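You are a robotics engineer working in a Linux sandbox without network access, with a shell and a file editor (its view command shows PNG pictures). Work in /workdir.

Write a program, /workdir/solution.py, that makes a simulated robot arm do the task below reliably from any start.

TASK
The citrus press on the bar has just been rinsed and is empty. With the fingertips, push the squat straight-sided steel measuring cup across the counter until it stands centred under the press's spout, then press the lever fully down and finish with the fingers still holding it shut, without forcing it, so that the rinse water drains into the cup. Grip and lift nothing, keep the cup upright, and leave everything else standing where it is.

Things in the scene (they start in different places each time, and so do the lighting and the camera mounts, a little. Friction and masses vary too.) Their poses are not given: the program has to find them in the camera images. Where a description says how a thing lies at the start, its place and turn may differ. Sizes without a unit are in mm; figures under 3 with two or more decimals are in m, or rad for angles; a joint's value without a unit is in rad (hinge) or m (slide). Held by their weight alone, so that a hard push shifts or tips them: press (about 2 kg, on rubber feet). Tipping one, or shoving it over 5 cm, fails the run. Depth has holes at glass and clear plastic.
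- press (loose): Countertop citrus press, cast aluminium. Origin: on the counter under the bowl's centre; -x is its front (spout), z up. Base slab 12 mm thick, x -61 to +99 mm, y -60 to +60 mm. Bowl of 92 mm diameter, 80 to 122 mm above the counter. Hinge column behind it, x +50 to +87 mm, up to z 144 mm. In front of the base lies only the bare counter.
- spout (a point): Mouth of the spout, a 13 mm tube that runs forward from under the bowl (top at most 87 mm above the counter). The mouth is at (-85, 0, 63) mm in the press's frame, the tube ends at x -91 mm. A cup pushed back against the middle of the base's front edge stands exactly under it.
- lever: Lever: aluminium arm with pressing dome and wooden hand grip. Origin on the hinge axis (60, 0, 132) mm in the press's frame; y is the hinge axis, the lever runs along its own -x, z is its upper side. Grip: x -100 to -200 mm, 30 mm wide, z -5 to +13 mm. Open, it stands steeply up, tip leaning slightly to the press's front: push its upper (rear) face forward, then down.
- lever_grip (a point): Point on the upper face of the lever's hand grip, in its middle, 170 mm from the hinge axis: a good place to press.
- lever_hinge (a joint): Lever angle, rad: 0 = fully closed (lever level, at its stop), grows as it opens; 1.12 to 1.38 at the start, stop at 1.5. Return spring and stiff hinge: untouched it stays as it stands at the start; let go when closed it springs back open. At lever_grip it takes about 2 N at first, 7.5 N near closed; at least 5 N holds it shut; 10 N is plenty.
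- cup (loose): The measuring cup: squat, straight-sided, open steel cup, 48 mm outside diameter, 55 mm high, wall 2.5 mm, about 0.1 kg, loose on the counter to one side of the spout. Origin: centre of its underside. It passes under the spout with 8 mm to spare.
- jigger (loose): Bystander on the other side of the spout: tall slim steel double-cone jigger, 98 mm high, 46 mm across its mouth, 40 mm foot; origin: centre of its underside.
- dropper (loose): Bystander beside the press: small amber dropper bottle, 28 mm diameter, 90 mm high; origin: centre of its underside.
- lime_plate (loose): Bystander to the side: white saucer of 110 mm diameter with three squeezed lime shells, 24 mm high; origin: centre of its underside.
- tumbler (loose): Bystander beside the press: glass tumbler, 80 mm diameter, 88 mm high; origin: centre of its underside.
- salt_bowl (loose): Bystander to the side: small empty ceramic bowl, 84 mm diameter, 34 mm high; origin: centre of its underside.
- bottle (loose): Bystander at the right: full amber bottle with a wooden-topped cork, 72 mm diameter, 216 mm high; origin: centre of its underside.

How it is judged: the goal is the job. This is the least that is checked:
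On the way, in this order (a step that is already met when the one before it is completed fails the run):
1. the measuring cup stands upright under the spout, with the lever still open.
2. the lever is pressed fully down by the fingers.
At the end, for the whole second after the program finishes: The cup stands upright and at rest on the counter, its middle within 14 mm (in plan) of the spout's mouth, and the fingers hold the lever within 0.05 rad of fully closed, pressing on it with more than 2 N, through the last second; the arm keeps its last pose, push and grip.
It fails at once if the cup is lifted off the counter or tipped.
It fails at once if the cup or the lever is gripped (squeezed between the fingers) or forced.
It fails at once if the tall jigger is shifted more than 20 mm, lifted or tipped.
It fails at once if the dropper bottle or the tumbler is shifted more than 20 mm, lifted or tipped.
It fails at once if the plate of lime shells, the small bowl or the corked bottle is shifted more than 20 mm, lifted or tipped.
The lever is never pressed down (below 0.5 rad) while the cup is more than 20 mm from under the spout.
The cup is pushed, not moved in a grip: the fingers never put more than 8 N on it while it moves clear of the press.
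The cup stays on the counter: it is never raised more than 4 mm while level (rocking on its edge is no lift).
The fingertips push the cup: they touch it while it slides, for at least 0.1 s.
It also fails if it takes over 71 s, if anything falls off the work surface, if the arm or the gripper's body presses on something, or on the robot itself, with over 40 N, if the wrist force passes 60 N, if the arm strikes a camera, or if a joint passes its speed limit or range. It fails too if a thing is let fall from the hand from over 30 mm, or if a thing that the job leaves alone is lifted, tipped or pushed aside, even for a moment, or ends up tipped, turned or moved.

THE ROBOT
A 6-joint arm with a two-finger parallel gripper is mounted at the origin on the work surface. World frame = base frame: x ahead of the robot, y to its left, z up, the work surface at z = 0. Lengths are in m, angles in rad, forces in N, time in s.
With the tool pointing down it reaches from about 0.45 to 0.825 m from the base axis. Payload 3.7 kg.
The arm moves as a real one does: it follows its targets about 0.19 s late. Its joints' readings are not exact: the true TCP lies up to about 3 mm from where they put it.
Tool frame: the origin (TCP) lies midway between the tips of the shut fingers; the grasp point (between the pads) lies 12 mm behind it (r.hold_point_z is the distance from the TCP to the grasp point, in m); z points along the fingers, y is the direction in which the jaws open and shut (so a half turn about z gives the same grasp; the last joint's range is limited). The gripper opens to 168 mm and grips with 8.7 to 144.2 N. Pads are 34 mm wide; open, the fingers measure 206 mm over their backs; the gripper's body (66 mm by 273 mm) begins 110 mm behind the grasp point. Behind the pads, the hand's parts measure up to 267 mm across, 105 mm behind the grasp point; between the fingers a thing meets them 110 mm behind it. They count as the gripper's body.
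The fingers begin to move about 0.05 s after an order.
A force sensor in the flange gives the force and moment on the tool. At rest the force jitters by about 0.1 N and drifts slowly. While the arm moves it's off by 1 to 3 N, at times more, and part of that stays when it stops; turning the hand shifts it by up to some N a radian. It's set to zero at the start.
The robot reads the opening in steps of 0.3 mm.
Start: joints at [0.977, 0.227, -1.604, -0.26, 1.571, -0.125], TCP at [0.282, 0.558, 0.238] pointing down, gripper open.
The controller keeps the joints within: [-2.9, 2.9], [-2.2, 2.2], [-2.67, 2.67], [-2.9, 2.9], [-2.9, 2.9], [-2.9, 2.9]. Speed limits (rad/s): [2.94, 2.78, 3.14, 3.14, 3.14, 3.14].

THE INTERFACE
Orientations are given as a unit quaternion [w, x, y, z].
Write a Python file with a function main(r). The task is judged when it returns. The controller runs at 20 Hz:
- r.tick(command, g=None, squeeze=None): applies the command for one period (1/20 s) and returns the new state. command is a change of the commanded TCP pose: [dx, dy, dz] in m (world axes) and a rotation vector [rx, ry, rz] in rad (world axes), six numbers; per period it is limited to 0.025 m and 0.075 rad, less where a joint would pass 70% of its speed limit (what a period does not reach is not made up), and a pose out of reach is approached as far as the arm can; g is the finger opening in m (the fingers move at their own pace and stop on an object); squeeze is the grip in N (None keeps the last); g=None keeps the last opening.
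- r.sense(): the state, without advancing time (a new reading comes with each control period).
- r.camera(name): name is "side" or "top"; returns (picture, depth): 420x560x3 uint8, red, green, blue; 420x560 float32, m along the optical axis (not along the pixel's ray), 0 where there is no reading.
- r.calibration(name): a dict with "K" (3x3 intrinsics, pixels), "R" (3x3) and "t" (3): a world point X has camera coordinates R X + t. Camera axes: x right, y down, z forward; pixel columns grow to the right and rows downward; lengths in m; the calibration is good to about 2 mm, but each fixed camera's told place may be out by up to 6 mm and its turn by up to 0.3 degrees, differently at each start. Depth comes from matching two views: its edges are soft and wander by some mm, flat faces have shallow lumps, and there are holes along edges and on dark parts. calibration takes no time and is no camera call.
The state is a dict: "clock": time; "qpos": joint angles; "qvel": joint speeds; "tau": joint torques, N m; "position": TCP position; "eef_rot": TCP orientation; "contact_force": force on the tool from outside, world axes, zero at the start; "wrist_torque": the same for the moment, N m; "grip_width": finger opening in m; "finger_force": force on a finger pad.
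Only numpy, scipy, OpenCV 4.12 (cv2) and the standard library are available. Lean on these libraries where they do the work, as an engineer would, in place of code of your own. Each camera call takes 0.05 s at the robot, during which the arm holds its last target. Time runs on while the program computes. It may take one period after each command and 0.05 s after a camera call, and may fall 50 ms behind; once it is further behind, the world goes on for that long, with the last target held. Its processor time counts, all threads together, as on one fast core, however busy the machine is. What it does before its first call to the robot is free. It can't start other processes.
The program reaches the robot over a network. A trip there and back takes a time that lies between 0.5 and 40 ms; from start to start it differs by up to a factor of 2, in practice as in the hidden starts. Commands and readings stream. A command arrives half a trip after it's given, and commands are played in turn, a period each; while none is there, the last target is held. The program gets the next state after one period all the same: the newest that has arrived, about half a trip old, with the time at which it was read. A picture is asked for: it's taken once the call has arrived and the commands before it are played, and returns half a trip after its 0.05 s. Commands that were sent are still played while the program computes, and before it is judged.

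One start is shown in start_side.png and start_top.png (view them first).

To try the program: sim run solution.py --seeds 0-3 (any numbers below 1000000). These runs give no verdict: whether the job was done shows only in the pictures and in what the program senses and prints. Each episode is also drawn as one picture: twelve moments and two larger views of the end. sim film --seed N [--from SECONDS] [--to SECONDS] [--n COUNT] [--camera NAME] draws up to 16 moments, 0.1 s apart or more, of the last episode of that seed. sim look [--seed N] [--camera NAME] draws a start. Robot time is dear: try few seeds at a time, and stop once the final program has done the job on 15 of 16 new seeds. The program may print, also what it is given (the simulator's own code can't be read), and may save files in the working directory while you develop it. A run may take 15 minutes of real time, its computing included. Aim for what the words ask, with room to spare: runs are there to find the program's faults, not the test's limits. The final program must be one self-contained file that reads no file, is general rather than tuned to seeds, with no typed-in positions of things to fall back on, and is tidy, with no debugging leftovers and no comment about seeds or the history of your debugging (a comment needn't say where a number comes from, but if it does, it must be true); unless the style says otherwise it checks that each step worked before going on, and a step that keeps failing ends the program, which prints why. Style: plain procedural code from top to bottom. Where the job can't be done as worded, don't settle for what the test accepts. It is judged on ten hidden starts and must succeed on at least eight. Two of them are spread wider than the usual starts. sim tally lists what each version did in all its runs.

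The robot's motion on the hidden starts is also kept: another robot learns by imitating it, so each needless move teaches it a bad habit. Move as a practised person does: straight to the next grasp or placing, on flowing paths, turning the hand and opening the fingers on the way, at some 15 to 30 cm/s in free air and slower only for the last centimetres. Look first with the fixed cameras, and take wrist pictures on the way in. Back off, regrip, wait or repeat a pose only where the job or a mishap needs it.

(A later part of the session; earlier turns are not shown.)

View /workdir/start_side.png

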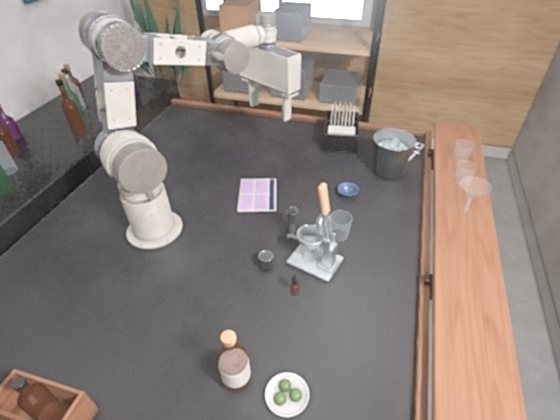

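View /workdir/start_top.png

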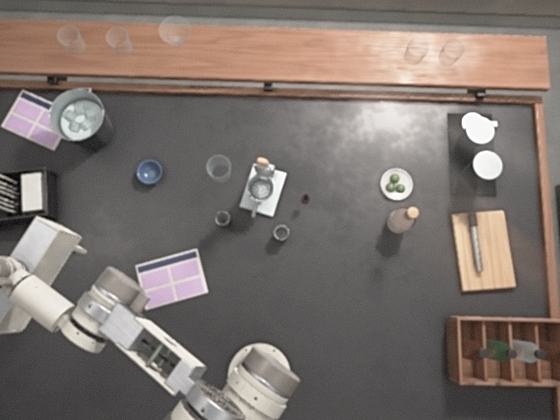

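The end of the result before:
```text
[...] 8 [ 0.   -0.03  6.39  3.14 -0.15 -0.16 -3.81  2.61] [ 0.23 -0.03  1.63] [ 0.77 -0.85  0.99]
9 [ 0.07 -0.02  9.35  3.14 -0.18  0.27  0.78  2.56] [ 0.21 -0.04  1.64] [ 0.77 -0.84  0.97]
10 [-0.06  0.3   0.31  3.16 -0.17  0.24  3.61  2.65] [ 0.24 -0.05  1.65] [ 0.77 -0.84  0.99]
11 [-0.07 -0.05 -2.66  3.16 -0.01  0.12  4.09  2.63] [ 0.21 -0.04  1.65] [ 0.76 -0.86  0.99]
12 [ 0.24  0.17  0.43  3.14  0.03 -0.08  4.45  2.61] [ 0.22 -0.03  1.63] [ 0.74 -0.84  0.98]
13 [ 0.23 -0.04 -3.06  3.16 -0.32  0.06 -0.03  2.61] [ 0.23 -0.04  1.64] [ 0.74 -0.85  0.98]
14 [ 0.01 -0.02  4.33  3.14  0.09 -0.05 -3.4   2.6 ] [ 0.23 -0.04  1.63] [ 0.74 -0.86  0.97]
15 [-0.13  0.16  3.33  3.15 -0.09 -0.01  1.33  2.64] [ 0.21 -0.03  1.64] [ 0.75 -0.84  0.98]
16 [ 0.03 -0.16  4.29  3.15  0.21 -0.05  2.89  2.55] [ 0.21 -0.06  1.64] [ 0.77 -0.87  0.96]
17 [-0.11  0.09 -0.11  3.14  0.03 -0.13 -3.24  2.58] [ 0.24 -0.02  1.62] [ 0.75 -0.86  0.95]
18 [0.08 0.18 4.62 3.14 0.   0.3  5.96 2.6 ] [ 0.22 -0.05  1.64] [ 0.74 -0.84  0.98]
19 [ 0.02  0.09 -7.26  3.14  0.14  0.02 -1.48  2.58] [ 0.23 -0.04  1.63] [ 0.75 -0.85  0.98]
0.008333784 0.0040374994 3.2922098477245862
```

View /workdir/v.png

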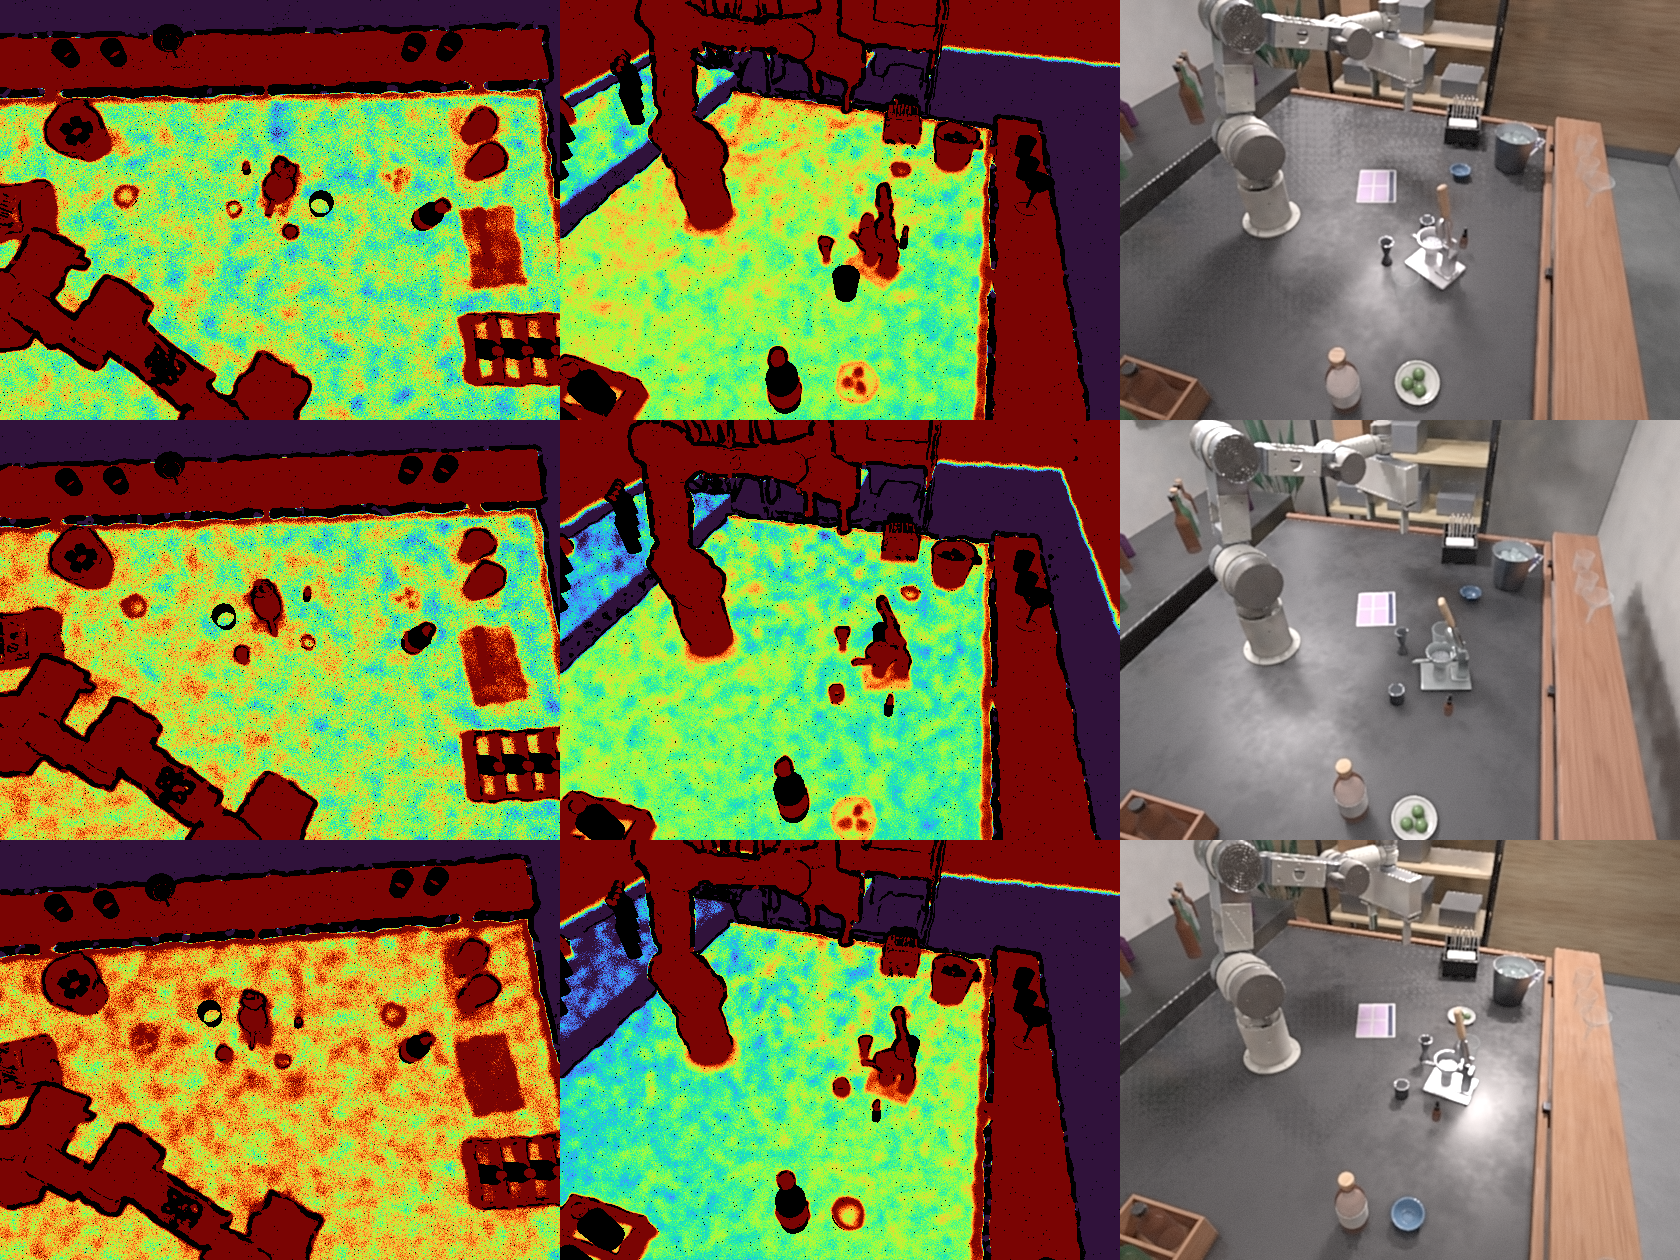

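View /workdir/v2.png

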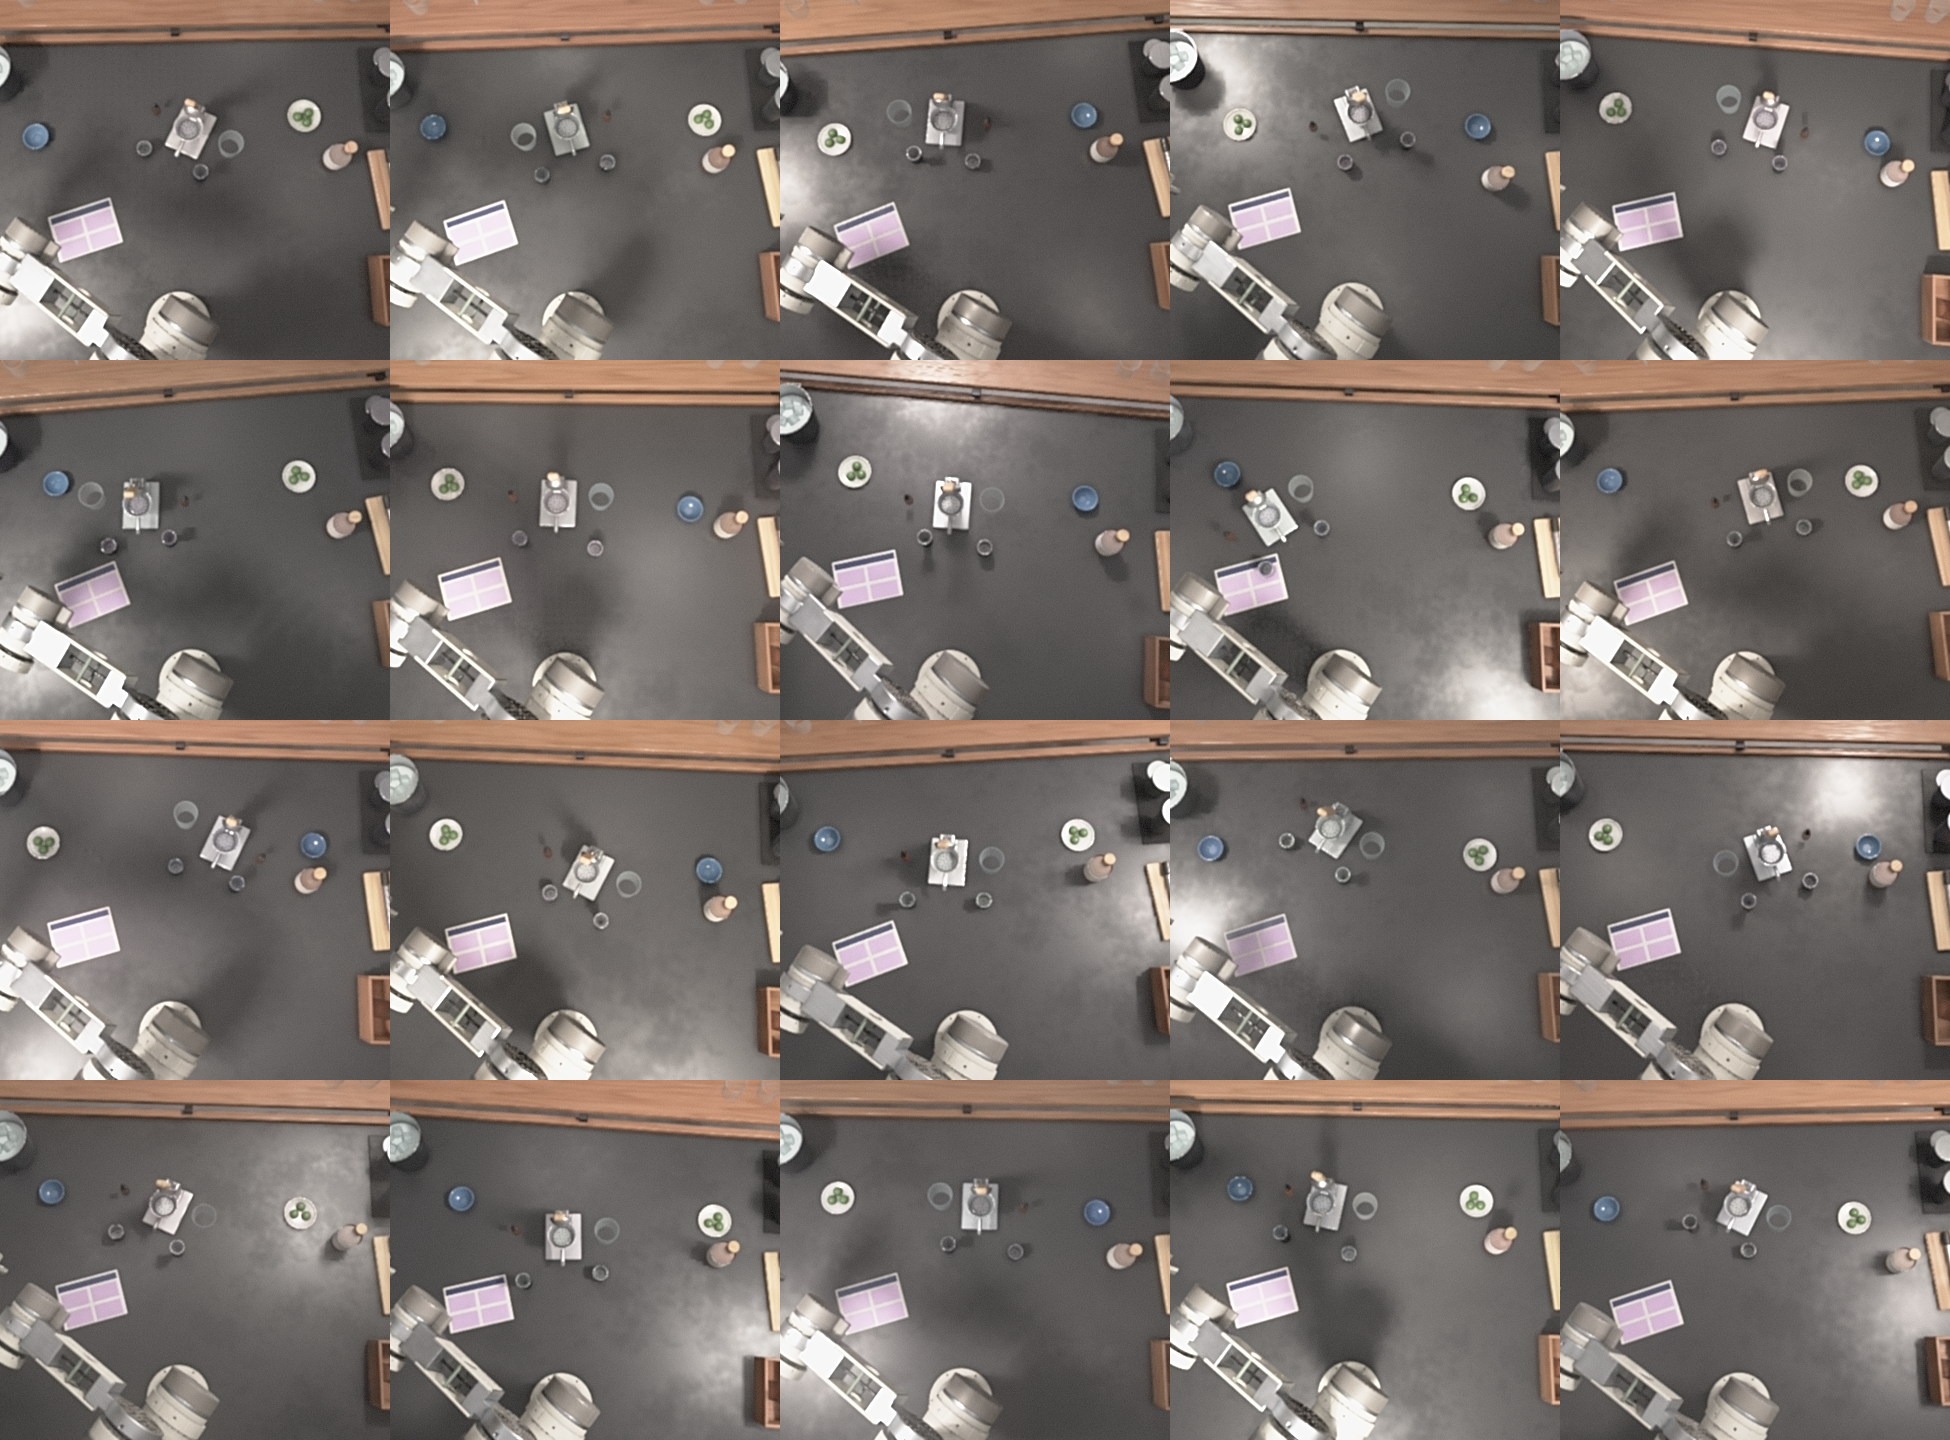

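```bash
cd /workdir; cat > perc.py <<'E'
import cv2
import numpy as np
from scipy import ndimage
from scipy.optimize import minimize
from scipy.spatial.transform import Rotation

CUP_RADIUS, CUP_HEIGHT = 0.024, 0.055
JIGGER_RADIUS, JIGGER_HEIGHT = 0.023, 0.098
BOWL_RADIUS, BOWL_HEIGHT = 0.046, 0.122
SLAB_FRONT, SLAB_BACK, SLAB_HALF_WIDTH, SLAB_HEIGHT = -0.061, 0.099, 0.060, 0.012
SPOUT = np.array([-0.085, 0.0])
SEARCH_X, SEARCH_Y, CELL = (0.30, 0.88), (-0.62, 0.50), 0.004

def turn(a):
    return np.array([[np.cos(a), -np.sin(a)], [np.sin(a), np.cos(a)]])

def to_world(press, xy):
    return press[:2] + np.asarray(xy) @ turn(press[2]).T

def to_press(press, xy):
    return (np.asarray(xy) - press[:2]) @ turn(press[2])

def cloud(cam, depth):
    v, u = np.nonzero(depth)
    K, d = cam["K"], depth[v, u]
    rays = np.c_[(u - K[0, 2]) / K[0, 0], (v - K[1, 2]) / K[1, 1], np.ones(len(d))]
    return (rays * d[:, None] - cam["t"]) @ cam["R"]

def level(cam, depth, share=0.5):
    pts = cloud(cam, depth)[::3]
    pts = pts[(pts[:, 0] > 0) & (pts[:, 0] < 0.85) & (abs(pts[:, 1]) < 0.65) & (abs(pts[:, 2]) < 0.035)]
    A = np.c_[pts[:, :2], np.ones(len(pts))]
    keep = np.ones(len(pts), bool)
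    for band in (0.015, 0.009, 0.008, 0.008):
        plane = np.linalg.lstsq(A[keep], pts[keep, 2], rcond=None)[0]
        keep = abs(A @ plane - pts[:, 2]) < band
    eye = -cam["R"].T @ cam["t"]
    R = cam["R"] @ Rotation.from_rotvec([plane[1], -plane[0], 0]).as_matrix()
    rise = plane @ [eye[0], eye[1], 1]
    height = eye[2] - rise
    eye[2] -= share * rise
    return {"K": cam["K"], "R": R, "t": -R @ eye, "scale": eye[2] / height, 'rise':rise}

def project(cam, pts):
    p = (pts @ cam["R"].T + cam["t"]) @ cam["K"].T
    return p[..., :2] / p[..., 2:]

def brightness(cam, grey, xy, z):
    uv = project(cam, np.concatenate([xy, np.full(xy.shape[:-1] + (1,), z)], -1)).astype(np.float32)
    return cv2.remap(grey, uv.reshape(-1, uv.shape[-2], 2), None, cv2.INTER_CUBIC).reshape(xy.shape[:-1])

def height_map(pts):
    shape = (int((SEARCH_X[1]-SEARCH_X[0]) / CELL), int((SEARCH_Y[1]-SEARCH_Y[0]) / CELL))
    ij = np.round((pts[:, :2] - [SEARCH_X[0], SEARCH_Y[0]]) / CELL).astype(int)
    inside = ((ij >= 0) & (ij < shape)).all(1)
    heights = np.zeros(shape, np.float32)
    np.maximum.at(heights, tuple(ij[inside].T), pts[inside, 2])
    return cv2.morphologyEx(heights, cv2.MORPH_CLOSE, np.ones((3, 3)))

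def rough_press(heights):
    n = 28
    grid = np.stack(np.mgrid[-n:n + 1, -n:n + 1], -1) * CELL
    seen = np.minimum(heights, 0.14)
    best = (-1, None)
    for yaw in np.radians(np.arange(-72, 73, 6)):
        x, y = np.moveaxis(grid @ turn(yaw), -1, 0)
        model = np.zeros(x.shape, np.float32)
        model[(x > SLAB_FRONT) & (x < SLAB_BACK) & (abs(y) < SLAB_HALF_WIDTH)] = SLAB_HEIGHT
        model[(x > -0.091) & (x < 0) & (abs(y) < 0.008)] = 0.075
        model[np.hypot(x, y) < BOWL_RADIUS] = 0.115
        model[(x > 0.02) & (x < 0.087) & (abs(y) < 0.025)] = 0.14
        _, score, _, (j, i) = cv2.minMaxLoc(cv2.matchTemplate(seen, model, cv2.TM_CCOEFF_NORMED))
        if score > best[0]:
            best = (score, np.array([SEARCH_X[0] + (i + n) * CELL, SEARCH_Y[0] + (j + n) * CELL, yaw]))
    return best

def slab_score(cam, grey, poses):
    along = np.linspace(SLAB_FRONT + 0.004, SLAB_BACK - 0.004, 30)
    across = np.r_[np.linspace(-0.056, -0.016, 10), np.linspace(0.016, 0.056, 10)]
    edges = np.array([(x, s * SLAB_HALF_WIDTH, 0, s) for x in along for s in (-1, 1)]
                     + [(SLAB_FRONT, y, -1, 0) for y in across]
                     + [(SLAB_BACK, y, 1, 0) for y in across if abs(y) > 0.03])
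    poses = np.atleast_2d(poses)
    def ring(offset):
        local = (edges[:, 0] + 1j * edges[:, 1]) + offset * (edges[:, 2] + 1j * edges[:, 3])
        w = (poses[:, 0] + 1j * poses[:, 1])[:, None] + np.exp(1j * poses[:, 2:]) * local
        return brightness(cam, grey, np.stack([w.real, w.imag], -1), SLAB_HEIGHT*0.75)
    step = ring(-0.0025) - ring(0.0025)
    return (step / np.sqrt(abs(step) + 10)).mean(1)

def grid_search(score, centre, spans, count):
    axes = [np.linspace(-s, s, count) for s in spans]
    tries = centre + np.stack(np.meshgrid(*axes), -1).reshape(-1, len(spans))
    scores = score(tries)
    return tries[scores.argmax()], scores.max()

def fit_slab(cam, grey, guess):
    f = lambda p: slab_score(cam, grey, p)
    pose, s = grid_search(f, guess, (0.012, 0.012, 0.2), 11)
    pose, s = grid_search(f, pose, (0.003, 0.003, 0.04), 7)
    return grid_search(f, pose, (0.001, 0.001, 0.012), 7)

def rim_score(cam, grey, centres, radius, z, gap=0.004):
    a = np.linspace(0, 2 * np.pi, 40, endpoint=False)
    spokes = np.c_[np.cos(a), np.sin(a)]
    inner, rim, outer = (brightness(cam, grey, centres[:, None] + spokes * (radius + k * gap), z) for k in (-1, 0, 1))
    return np.tanh((2*rim - inner - outer) / 50).mean(1)

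def fit_rim(cam, grey, guess, radius, z, span=0.014):
    f = lambda c: rim_score(cam, grey, c, radius - 0.00125, z)
    c, s = grid_search(f, guess, (span, span), int(span/0.001)+1)
    return grid_search(f, c, (0.002, 0.002), 11)

def blobs(heights, press):
    xy = np.stack(np.indices(heights.shape), -1) * CELL + [SEARCH_X[0], SEARCH_Y[0]]
    x, y = np.moveaxis(to_press(press, xy), -1, 0)
    on_press = ((x > SLAB_FRONT - 0.002) & (abs(y) < SLAB_HALF_WIDTH + 0.005)) | ((x > -0.105) & (abs(y) < 0.02))
    labels, n = ndimage.label((heights > 0.022) & ~on_press & (x < -0.02) & (x > -0.3) & (abs(y) < 0.28), np.ones((3, 3)))
    out = []
    for k in range(1, n + 1):
        m = labels == k
        if m.sum() > 20:
            out.append((xy[m].mean(0), np.percentile(heights[m], 90), m.sum()))
    return out
E
cat > t1.py <<'E'
from perc import *
import pickle,time,sys
np.set_printoptions(precision=1,suppress=True,linewidth=200)
tiles=[];D=[]
for s in range(20):
    d=pickle.load(open(f'data/s{s}.pkl','rb')); t0=time.process_time()
    cams={n:level(d['c'+n],d[n][0][1]) for n in('top','side')}
    grey={n:cv2.cvtColor(d[n][0][0],cv2.COLOR_RGB2GRAY).astype(np.float32) for n in cams}
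    pts=np.vstack([cloud(cams[n],d[n][0][1]*cams[n]['scale']) for n in cams])
    H=height_map(pts); sc,p0=rough_press(H); p,ss=fit_slab(cams['top'],grey['top'],p0)
    B=blobs(H,p)
    print(s,'%.2f %.1f'%(sc,ss),p[:2]*1e3,'%.0f'%np.degrees(p[2]),(p-p0)*[1e3,1e3,57],'rise',np.array([c['rise']*1e3 for c in cams.values()]),'t %.2f'%(time.process_time()-t0))
    rings=[]
    for c,h,a in B+[(p[:2],.122,0)]:
        r,z=(CUP_RADIUS,CUP_HEIGHT) if h<.07 else (JIGGER_RADIUS,JIGGER_HEIGHT) if h<.12 else (BOWL_RADIUS,BOWL_HEIGHT)
        f=[fit_rim(cams[n],grey[n],c,r,z) for n in cams]
        print('    ',to_press(p,f[0][0])*1e3,'h%.0f a%d'%(h*1e3,a),(f[0][0]-c)*1e3,'side-top',(f[1][0]-f[0][0])*1e3,'%.2f %.2f'%(f[0][1],f[1][1]))
        rings.append((f,r,z))
    row=[]
    for i,n in enumerate(cams):
        u,v=project(cams[n],np.r_[to_world(p,[-.04,0]),.05]); k=3.2
        M=np.array([[k,0,190-k*u],[0,k,190-k*v]]); im=cv2.warpAffine(d[n][0][0][...,::-1],M,(380,380),flags=cv2.INTER_CUBIC)
        def dots(P,col):
            for q in project(cams[n],P)@M[:,:2].T+M[:,2]: cv2.circle(im,tuple(np.round(q).astype(int)),1,col,-1)
        a=np.linspace(0,6.28,13)
        for f,r,z in rings: dots(np.c_[f[i][0]+r*np.c_[np.cos(a),np.sin(a)],a*0+z],(0,0,255))
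        dots(np.c_[to_world(p,[(x,y) for x in(-.061,.02,.099) for y in(-.06,0,.06)]),[.012]*9],(0,255,0))
        row.append(im)
    tiles.append(np.hstack(row) if 0 else np.vstack(row))
for j in (0,1): cv2.imwrite(f'v{j}.png',np.vstack([np.hstack(tiles[i:i+5]) for i in (j*10,j*10+5)]))
E
OMP_NUM_THREADS=1 python3 t1.py
```

View /workdir/v0.png

```text
0 0.85 8.0 [610.3 -40.7] -26 [-1.7 -0.7  3.6] rise [-1.1 -4.1] t 0.12
     [-105.9  -93.8] h89 a156 [-1.2 -3.6] side-top [-3.6 -1.2] 0.68 0.82
     [-107.5  107.9] h57 a307 [0.8 6.4] side-top [-3.6 -2.8] 0.75 0.80
     [1.3 0.2] h122 a0 [ 1.2 -0.4] side-top [-6.4 -3.2] 0.57 0.59
1 0.88 7.9 [615.7   4.3] 15 [-8.3  0.3  2.5] rise [ 1.3 -3.4] t 0.11
     [-125.1  119.9] h84 a175 [-9.6 -5.6] side-top [ 8.4 -5.2] 0.56 0.48
     [-139.4  -96.3] h45 a128 [-8.  2.] side-top [ 9.6 -6. ] 0.64 0.78
     [ 0.4 -0.1] h122 a0 [0.4 0. ] side-top [ 7.6 -6.4] 0.50 0.56
2 0.82 7.8 [648.1  33.5] -9 [ 4.1 -6.5  9.1] rise [ 6.3 -2. ] t 0.10
     [-117.4 -104.9] h46 a217 [  5.6 -14.8] side-top [-2.4  2.8] 0.65 0.87
     [-114.8   84.9] h86 a221 [-6.   7.2] side-top [-2.4  2.4] 0.86 0.78
     [-0.6  1.5] h122 a0 [-0.4  1.6] side-top [ 0.4 -0.8] 0.52 0.63
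3 0.88 8.9 [642.1 -10.9] 22 [-5.9 -6.9  4.3] rise [12.8 -0.3] t 0.10
     [-125.4  100.9] h43 a210 [ -0.4 -14.4] side-top [2.8 4. ] 0.75 0.64
     [-136.2 -112.6] h87 a187 [-7.6 -6.4] side-top [2.4 4.8] 0.70 0.84
     [0. 0.] h122 a0 [0. 0.] side-top [0.8 4.4] 0.62 0.50
4 0.87 9.3 [647.9 -65. ] -14 [-4.1 -1.   9.9] rise [ 2.7 -1.6] t 0.10
     [-120.7  -88.6] h84 a180 [-12.   -0.8] side-top [ 2.4 -5.6] 0.80 0.60
     [-125.2  119.2] h43 a183 [ 0.8 -2.8] side-top [ 0.8 -5.6] 0.74 0.45
     [-88.7  39.2] h53 a37 [-12.4   4.8] side-top [16.4 -9.6] 0.23 0.27
     [0.7 0.6] h122 a0 [0.8 0.4] side-top [ 3.6 -5.6] 0.59 0.35
5 0.87 7.7 [566.6 122.1] -5 [-1.4  2.1  1. ] rise [3.8 2. ] t 0.10
     [-266.2  247. ] h305 a33 [14.4 -6. ] side-top [-18.   19.2] 0.06 0.03
     [-105.1 -100.1] h84 a233 [  8.4 -15.6] side-top [-5.6 -0.4] 0.75 0.85
     [-125.4   96.8] h42 a243 [ 4.4 -7.6] side-top [-8.  -3.6] 0.68 0.52
     [-63.   25.5] h58 a32 [13.6 -6.4] side-top [-20.4  20.8] 0.29 0.32
     [-0.4  0.4] h122 a0 [-0.4  0.4] side-top [-6.  -4.8] 0.55 0.65
6 0.86 8.3 [562.1  35.5] -1 [-5.9 -4.5 -1.2] rise [-1.4  2.6] t 0.10
     [-134.3 -128.2] h45 a211 [-4.  -6.8] side-top [ 4.8 -0.4] 0.81 0.66
     [-116.   110.7] h83 a142 [ -4. -10.] side-top [-4.  -1.6] 0.50 0.21
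     [2.8 0.9] h122 a0 [2.8 0.8] side-top [ 3.2 -2.4] 0.49 0.41
7 0.84 10.1 [547.9  44.9] 2 [-4.1 -3.1  1.8] rise [-6.8  1.1] t 0.10
     [-125.9 -116.3] h44 a199 [  4.  -11.6] side-top [2.4 0. ] 0.80 0.66
     [-110.9   75.6] h86 a192 [-9.2 -8.8] side-top [ 2.  -0.8] 0.86 0.50
     [-2.   0.1] h122 a0 [-2.  0.] side-top [1.2 0.4] 0.59 0.30
8 0.78 9.9 [508.7 236.9] 35 [ 0.7 -3.1 -0.8] rise [ 6.4 -1.9] t 0.10
     [-126.2   98.5] h45 a203 [ 2.8 -5.6] side-top [-0.8 -0.4] 0.68 0.33
     [-86.6  42.1] h56 a28 [-14.4 -16. ] side-top [ 4.  15.2] 0.30 0.24
     [-121.3 -120. ] h86 a173 [-1.6 -6.8] side-top [ 0.  -1.2] 0.82 0.60
     [ 3.4 -1.4] h122 a0 [3.6 0.8] side-top [-2.   1.2] 0.51 0.45
9 0.84 7.9 [591.8 -77.3] 13 [ 3.8 -1.3  6.8] rise [ 9.  -3.7] t 0.10
     [-108.7  121.6] h86 a167 [ 0.8 -1.6] side-top [-6.8 -7.2] 0.72 0.77
     [-124.8 -108.2] h44 a199 [ 6.  -5.2] side-top [-3.6 -7.2] 0.70 0.92
     [-85.5  20.5] h47 a33 [ 1.6 -8.4] side-top [10.8 21.2] 0.23 0.29
     [-1.9  0.4] h122 a0 [-2.  0.] side-top [-5.6 -6.4] 0.48 0.59
10 0.86 9.0 [ 615.2 -165.1] -24 [-4.8 -5.1  5.8] rise [ 0.4 -0.6] t 0.10
     [-105.7  -92.4] h84 a243 [-3.2 -6. ] side-top [-0.4 10.8] 0.68 0.73
     [-133.8  113.2] h42 a206 [-1.2 -8.4] side-top [-1.2 11.2] 0.55 0.37
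     [-86.3  59.9] h59 a29 [  6.4 -14. ] side-top [-13.6  11.2] 0.11 0.17
     [0.7 0.3] h122 a0 [0.8 0. ] side-top [-1.2 11.2] 0.56 0.44
11 0.87 9.2 [531.8 -39.7] -24 [-8.2  0.3  5.5] rise [-2.3  2.4] t 0.10
     [-118.5 -113.1] h84 a187 [-5.6 -4. ] side-top [ 5.6 -3.2] 0.86 0.63
     [-107.7   78.8] h41 a187 [-0.8 -0.8] side-top [ 5.6 -3.2] 0.80 0.37
     [0. 0.] h122 a0 [0. 0.] side-top [ 7.6 -2. ] 0.51 0.24
12 0.90 10.2 [566.6  27.8] -8 [-1.4 -8.2  4.1] rise [-1.   5.9] t 0.10
     [-109.9 -128.5] h44 a167 [ 1.2 -8. ] side-top [-0.8  2.4] 0.84 0.71
     [-132.1  113.3] h86 a217 [ -9.6 -12.8] side-top [-2.8  2. ] 0.79 0.49
     [-85.1  40. ] h59 a22 [-14.8  -6. ] side-top [ 1.2 10. ] 0.19 0.22
     [1.4 1.4] h122 a0 [1.6 1.2] side-top [-2.4  4. ] 0.54 0.31
13 0.86 5.7 [668.9  65. ] -33 [-3.1  1.   2.5] rise [-4.4 -1.9] t 0.11
     [-105.2 -116.6] h89 a146 [-4. -8.] side-top [ 0. -2.] 0.87 0.85
     [-105.3  110.2] h56 a184 [-1.6  0.8] side-top [-0.4 -2.4] 0.87 0.62
     [0. 0.] h122 a0 [0. 0.] side-top [-1.2 -4. ] 0.53 0.47
14 0.91 8.4 [ 574.6 -105.3] 20 [-1.4  2.7  2.4] rise [ 4.3 -2.3] t 0.10
     [-121.9  117.5] h85 a202 [-7.6 -3.2] side-top [ 0.4 -8.4] 0.77 0.56
     [-119.1  -95.7] h43 a196 [ 1.6 -2.4] side-top [ 0.  -8.8] 0.89 0.75
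     [-177.7 -229.8] h71 a27 [ 5.2 -4. ] side-top [-17.2  -4.4] 0.06 0.13
     [-0.3  1.4] h122 a0 [-0.8  1.2] side-top [ 0.  -9.2] 0.62 0.49
15 0.83 6.9 [606.9  66.5] -23 [-5.1 -5.5  7.1] rise [4.1 1.4] t 0.10
     [-106.2  -96.6] h87 a192 [ -3.2 -11.6] side-top [-0.8  0.4] 0.83 0.55
     [-137.2  112.3] h45 a203 [-2.8 -6.4] side-top [-0.8 -0.4] 0.63 0.40
     [-1.2 -1.4] h122 a0 [-1.6 -0.8] side-top [0.4 0.8] 0.52 0.29
16 0.89 8.4 [522.3  32.9] 5 [-1.7 -3.1  4.6] rise [4.2 4.5] t 0.10
     [-139.  123.] h88 a160 [ -2.  -10.8] side-top [ 0.  -3.6] 0.73 0.32
     [-111.6 -122. ] h43 a181 [ 0.4 -7.6] side-top [ 2.4 -4. ] 0.76 0.60
     [ 0.3 -1.2] h122 a0 [ 0.4 -1.2] side-top [ 0.8 -2. ] 0.52 0.30
17 0.86 7.9 [608.6 -45.7] -1 [-3.4 -1.7 -1. ] rise [ 0.5 -1.2] t 0.10
     [-139.2 -119.4] h44 a184 [ 2.  -1.6] side-top [ 1.6 -4.4] 0.59 0.94
     [-126.7   97.7] h89 a190 [ -4.  -12.4] side-top [ 0.  -1.6] 0.66 0.77
     [-85.8  21.6] h52 a26 [ -2.4 -10.8] side-top [14.8 17.2] 0.23 0.32
     [-0.4 -0. ] h122 a0 [-0.4  0. ] side-top [ 0.  -1.6] 0.48 0.69
18 0.82 6.6 [599.3 103.5] -10 [-0.7 -4.5  1.5] rise [3.9 1.6] t 0.10
     [-135.2 -118. ] h42 a168 [-0.4 -8. ] side-top [2.  1.2] 0.62 0.49
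     [-121.5  126.7] h83 a163 [-0.8 -2. ] side-top [ 8.  -4.8] 0.09 0.07
     [ 1.5 -1.4] h122 a0 [ 1.2 -1.6] side-top [ 4.8 -0.4] 0.42 0.27
19 0.90 8.0 [631.5  -8. ] -27 [3.5 0.  3. ] rise [-7.5 -1.2] t 0.10
     [-109.2  -88.1] h42 a209 [ 4.  -5.6] side-top [-4.  -4.4] 0.75 0.66
     [-114.6  118.8] h89 a225 [-7.2 -4. ] side-top [-4.8 -5.2] 0.72 0.41
     [ 0.4 -0.7] h122 a0 [ 0.  -0.8] side-top [-5.2 -4. ] 0.59 0.39
```

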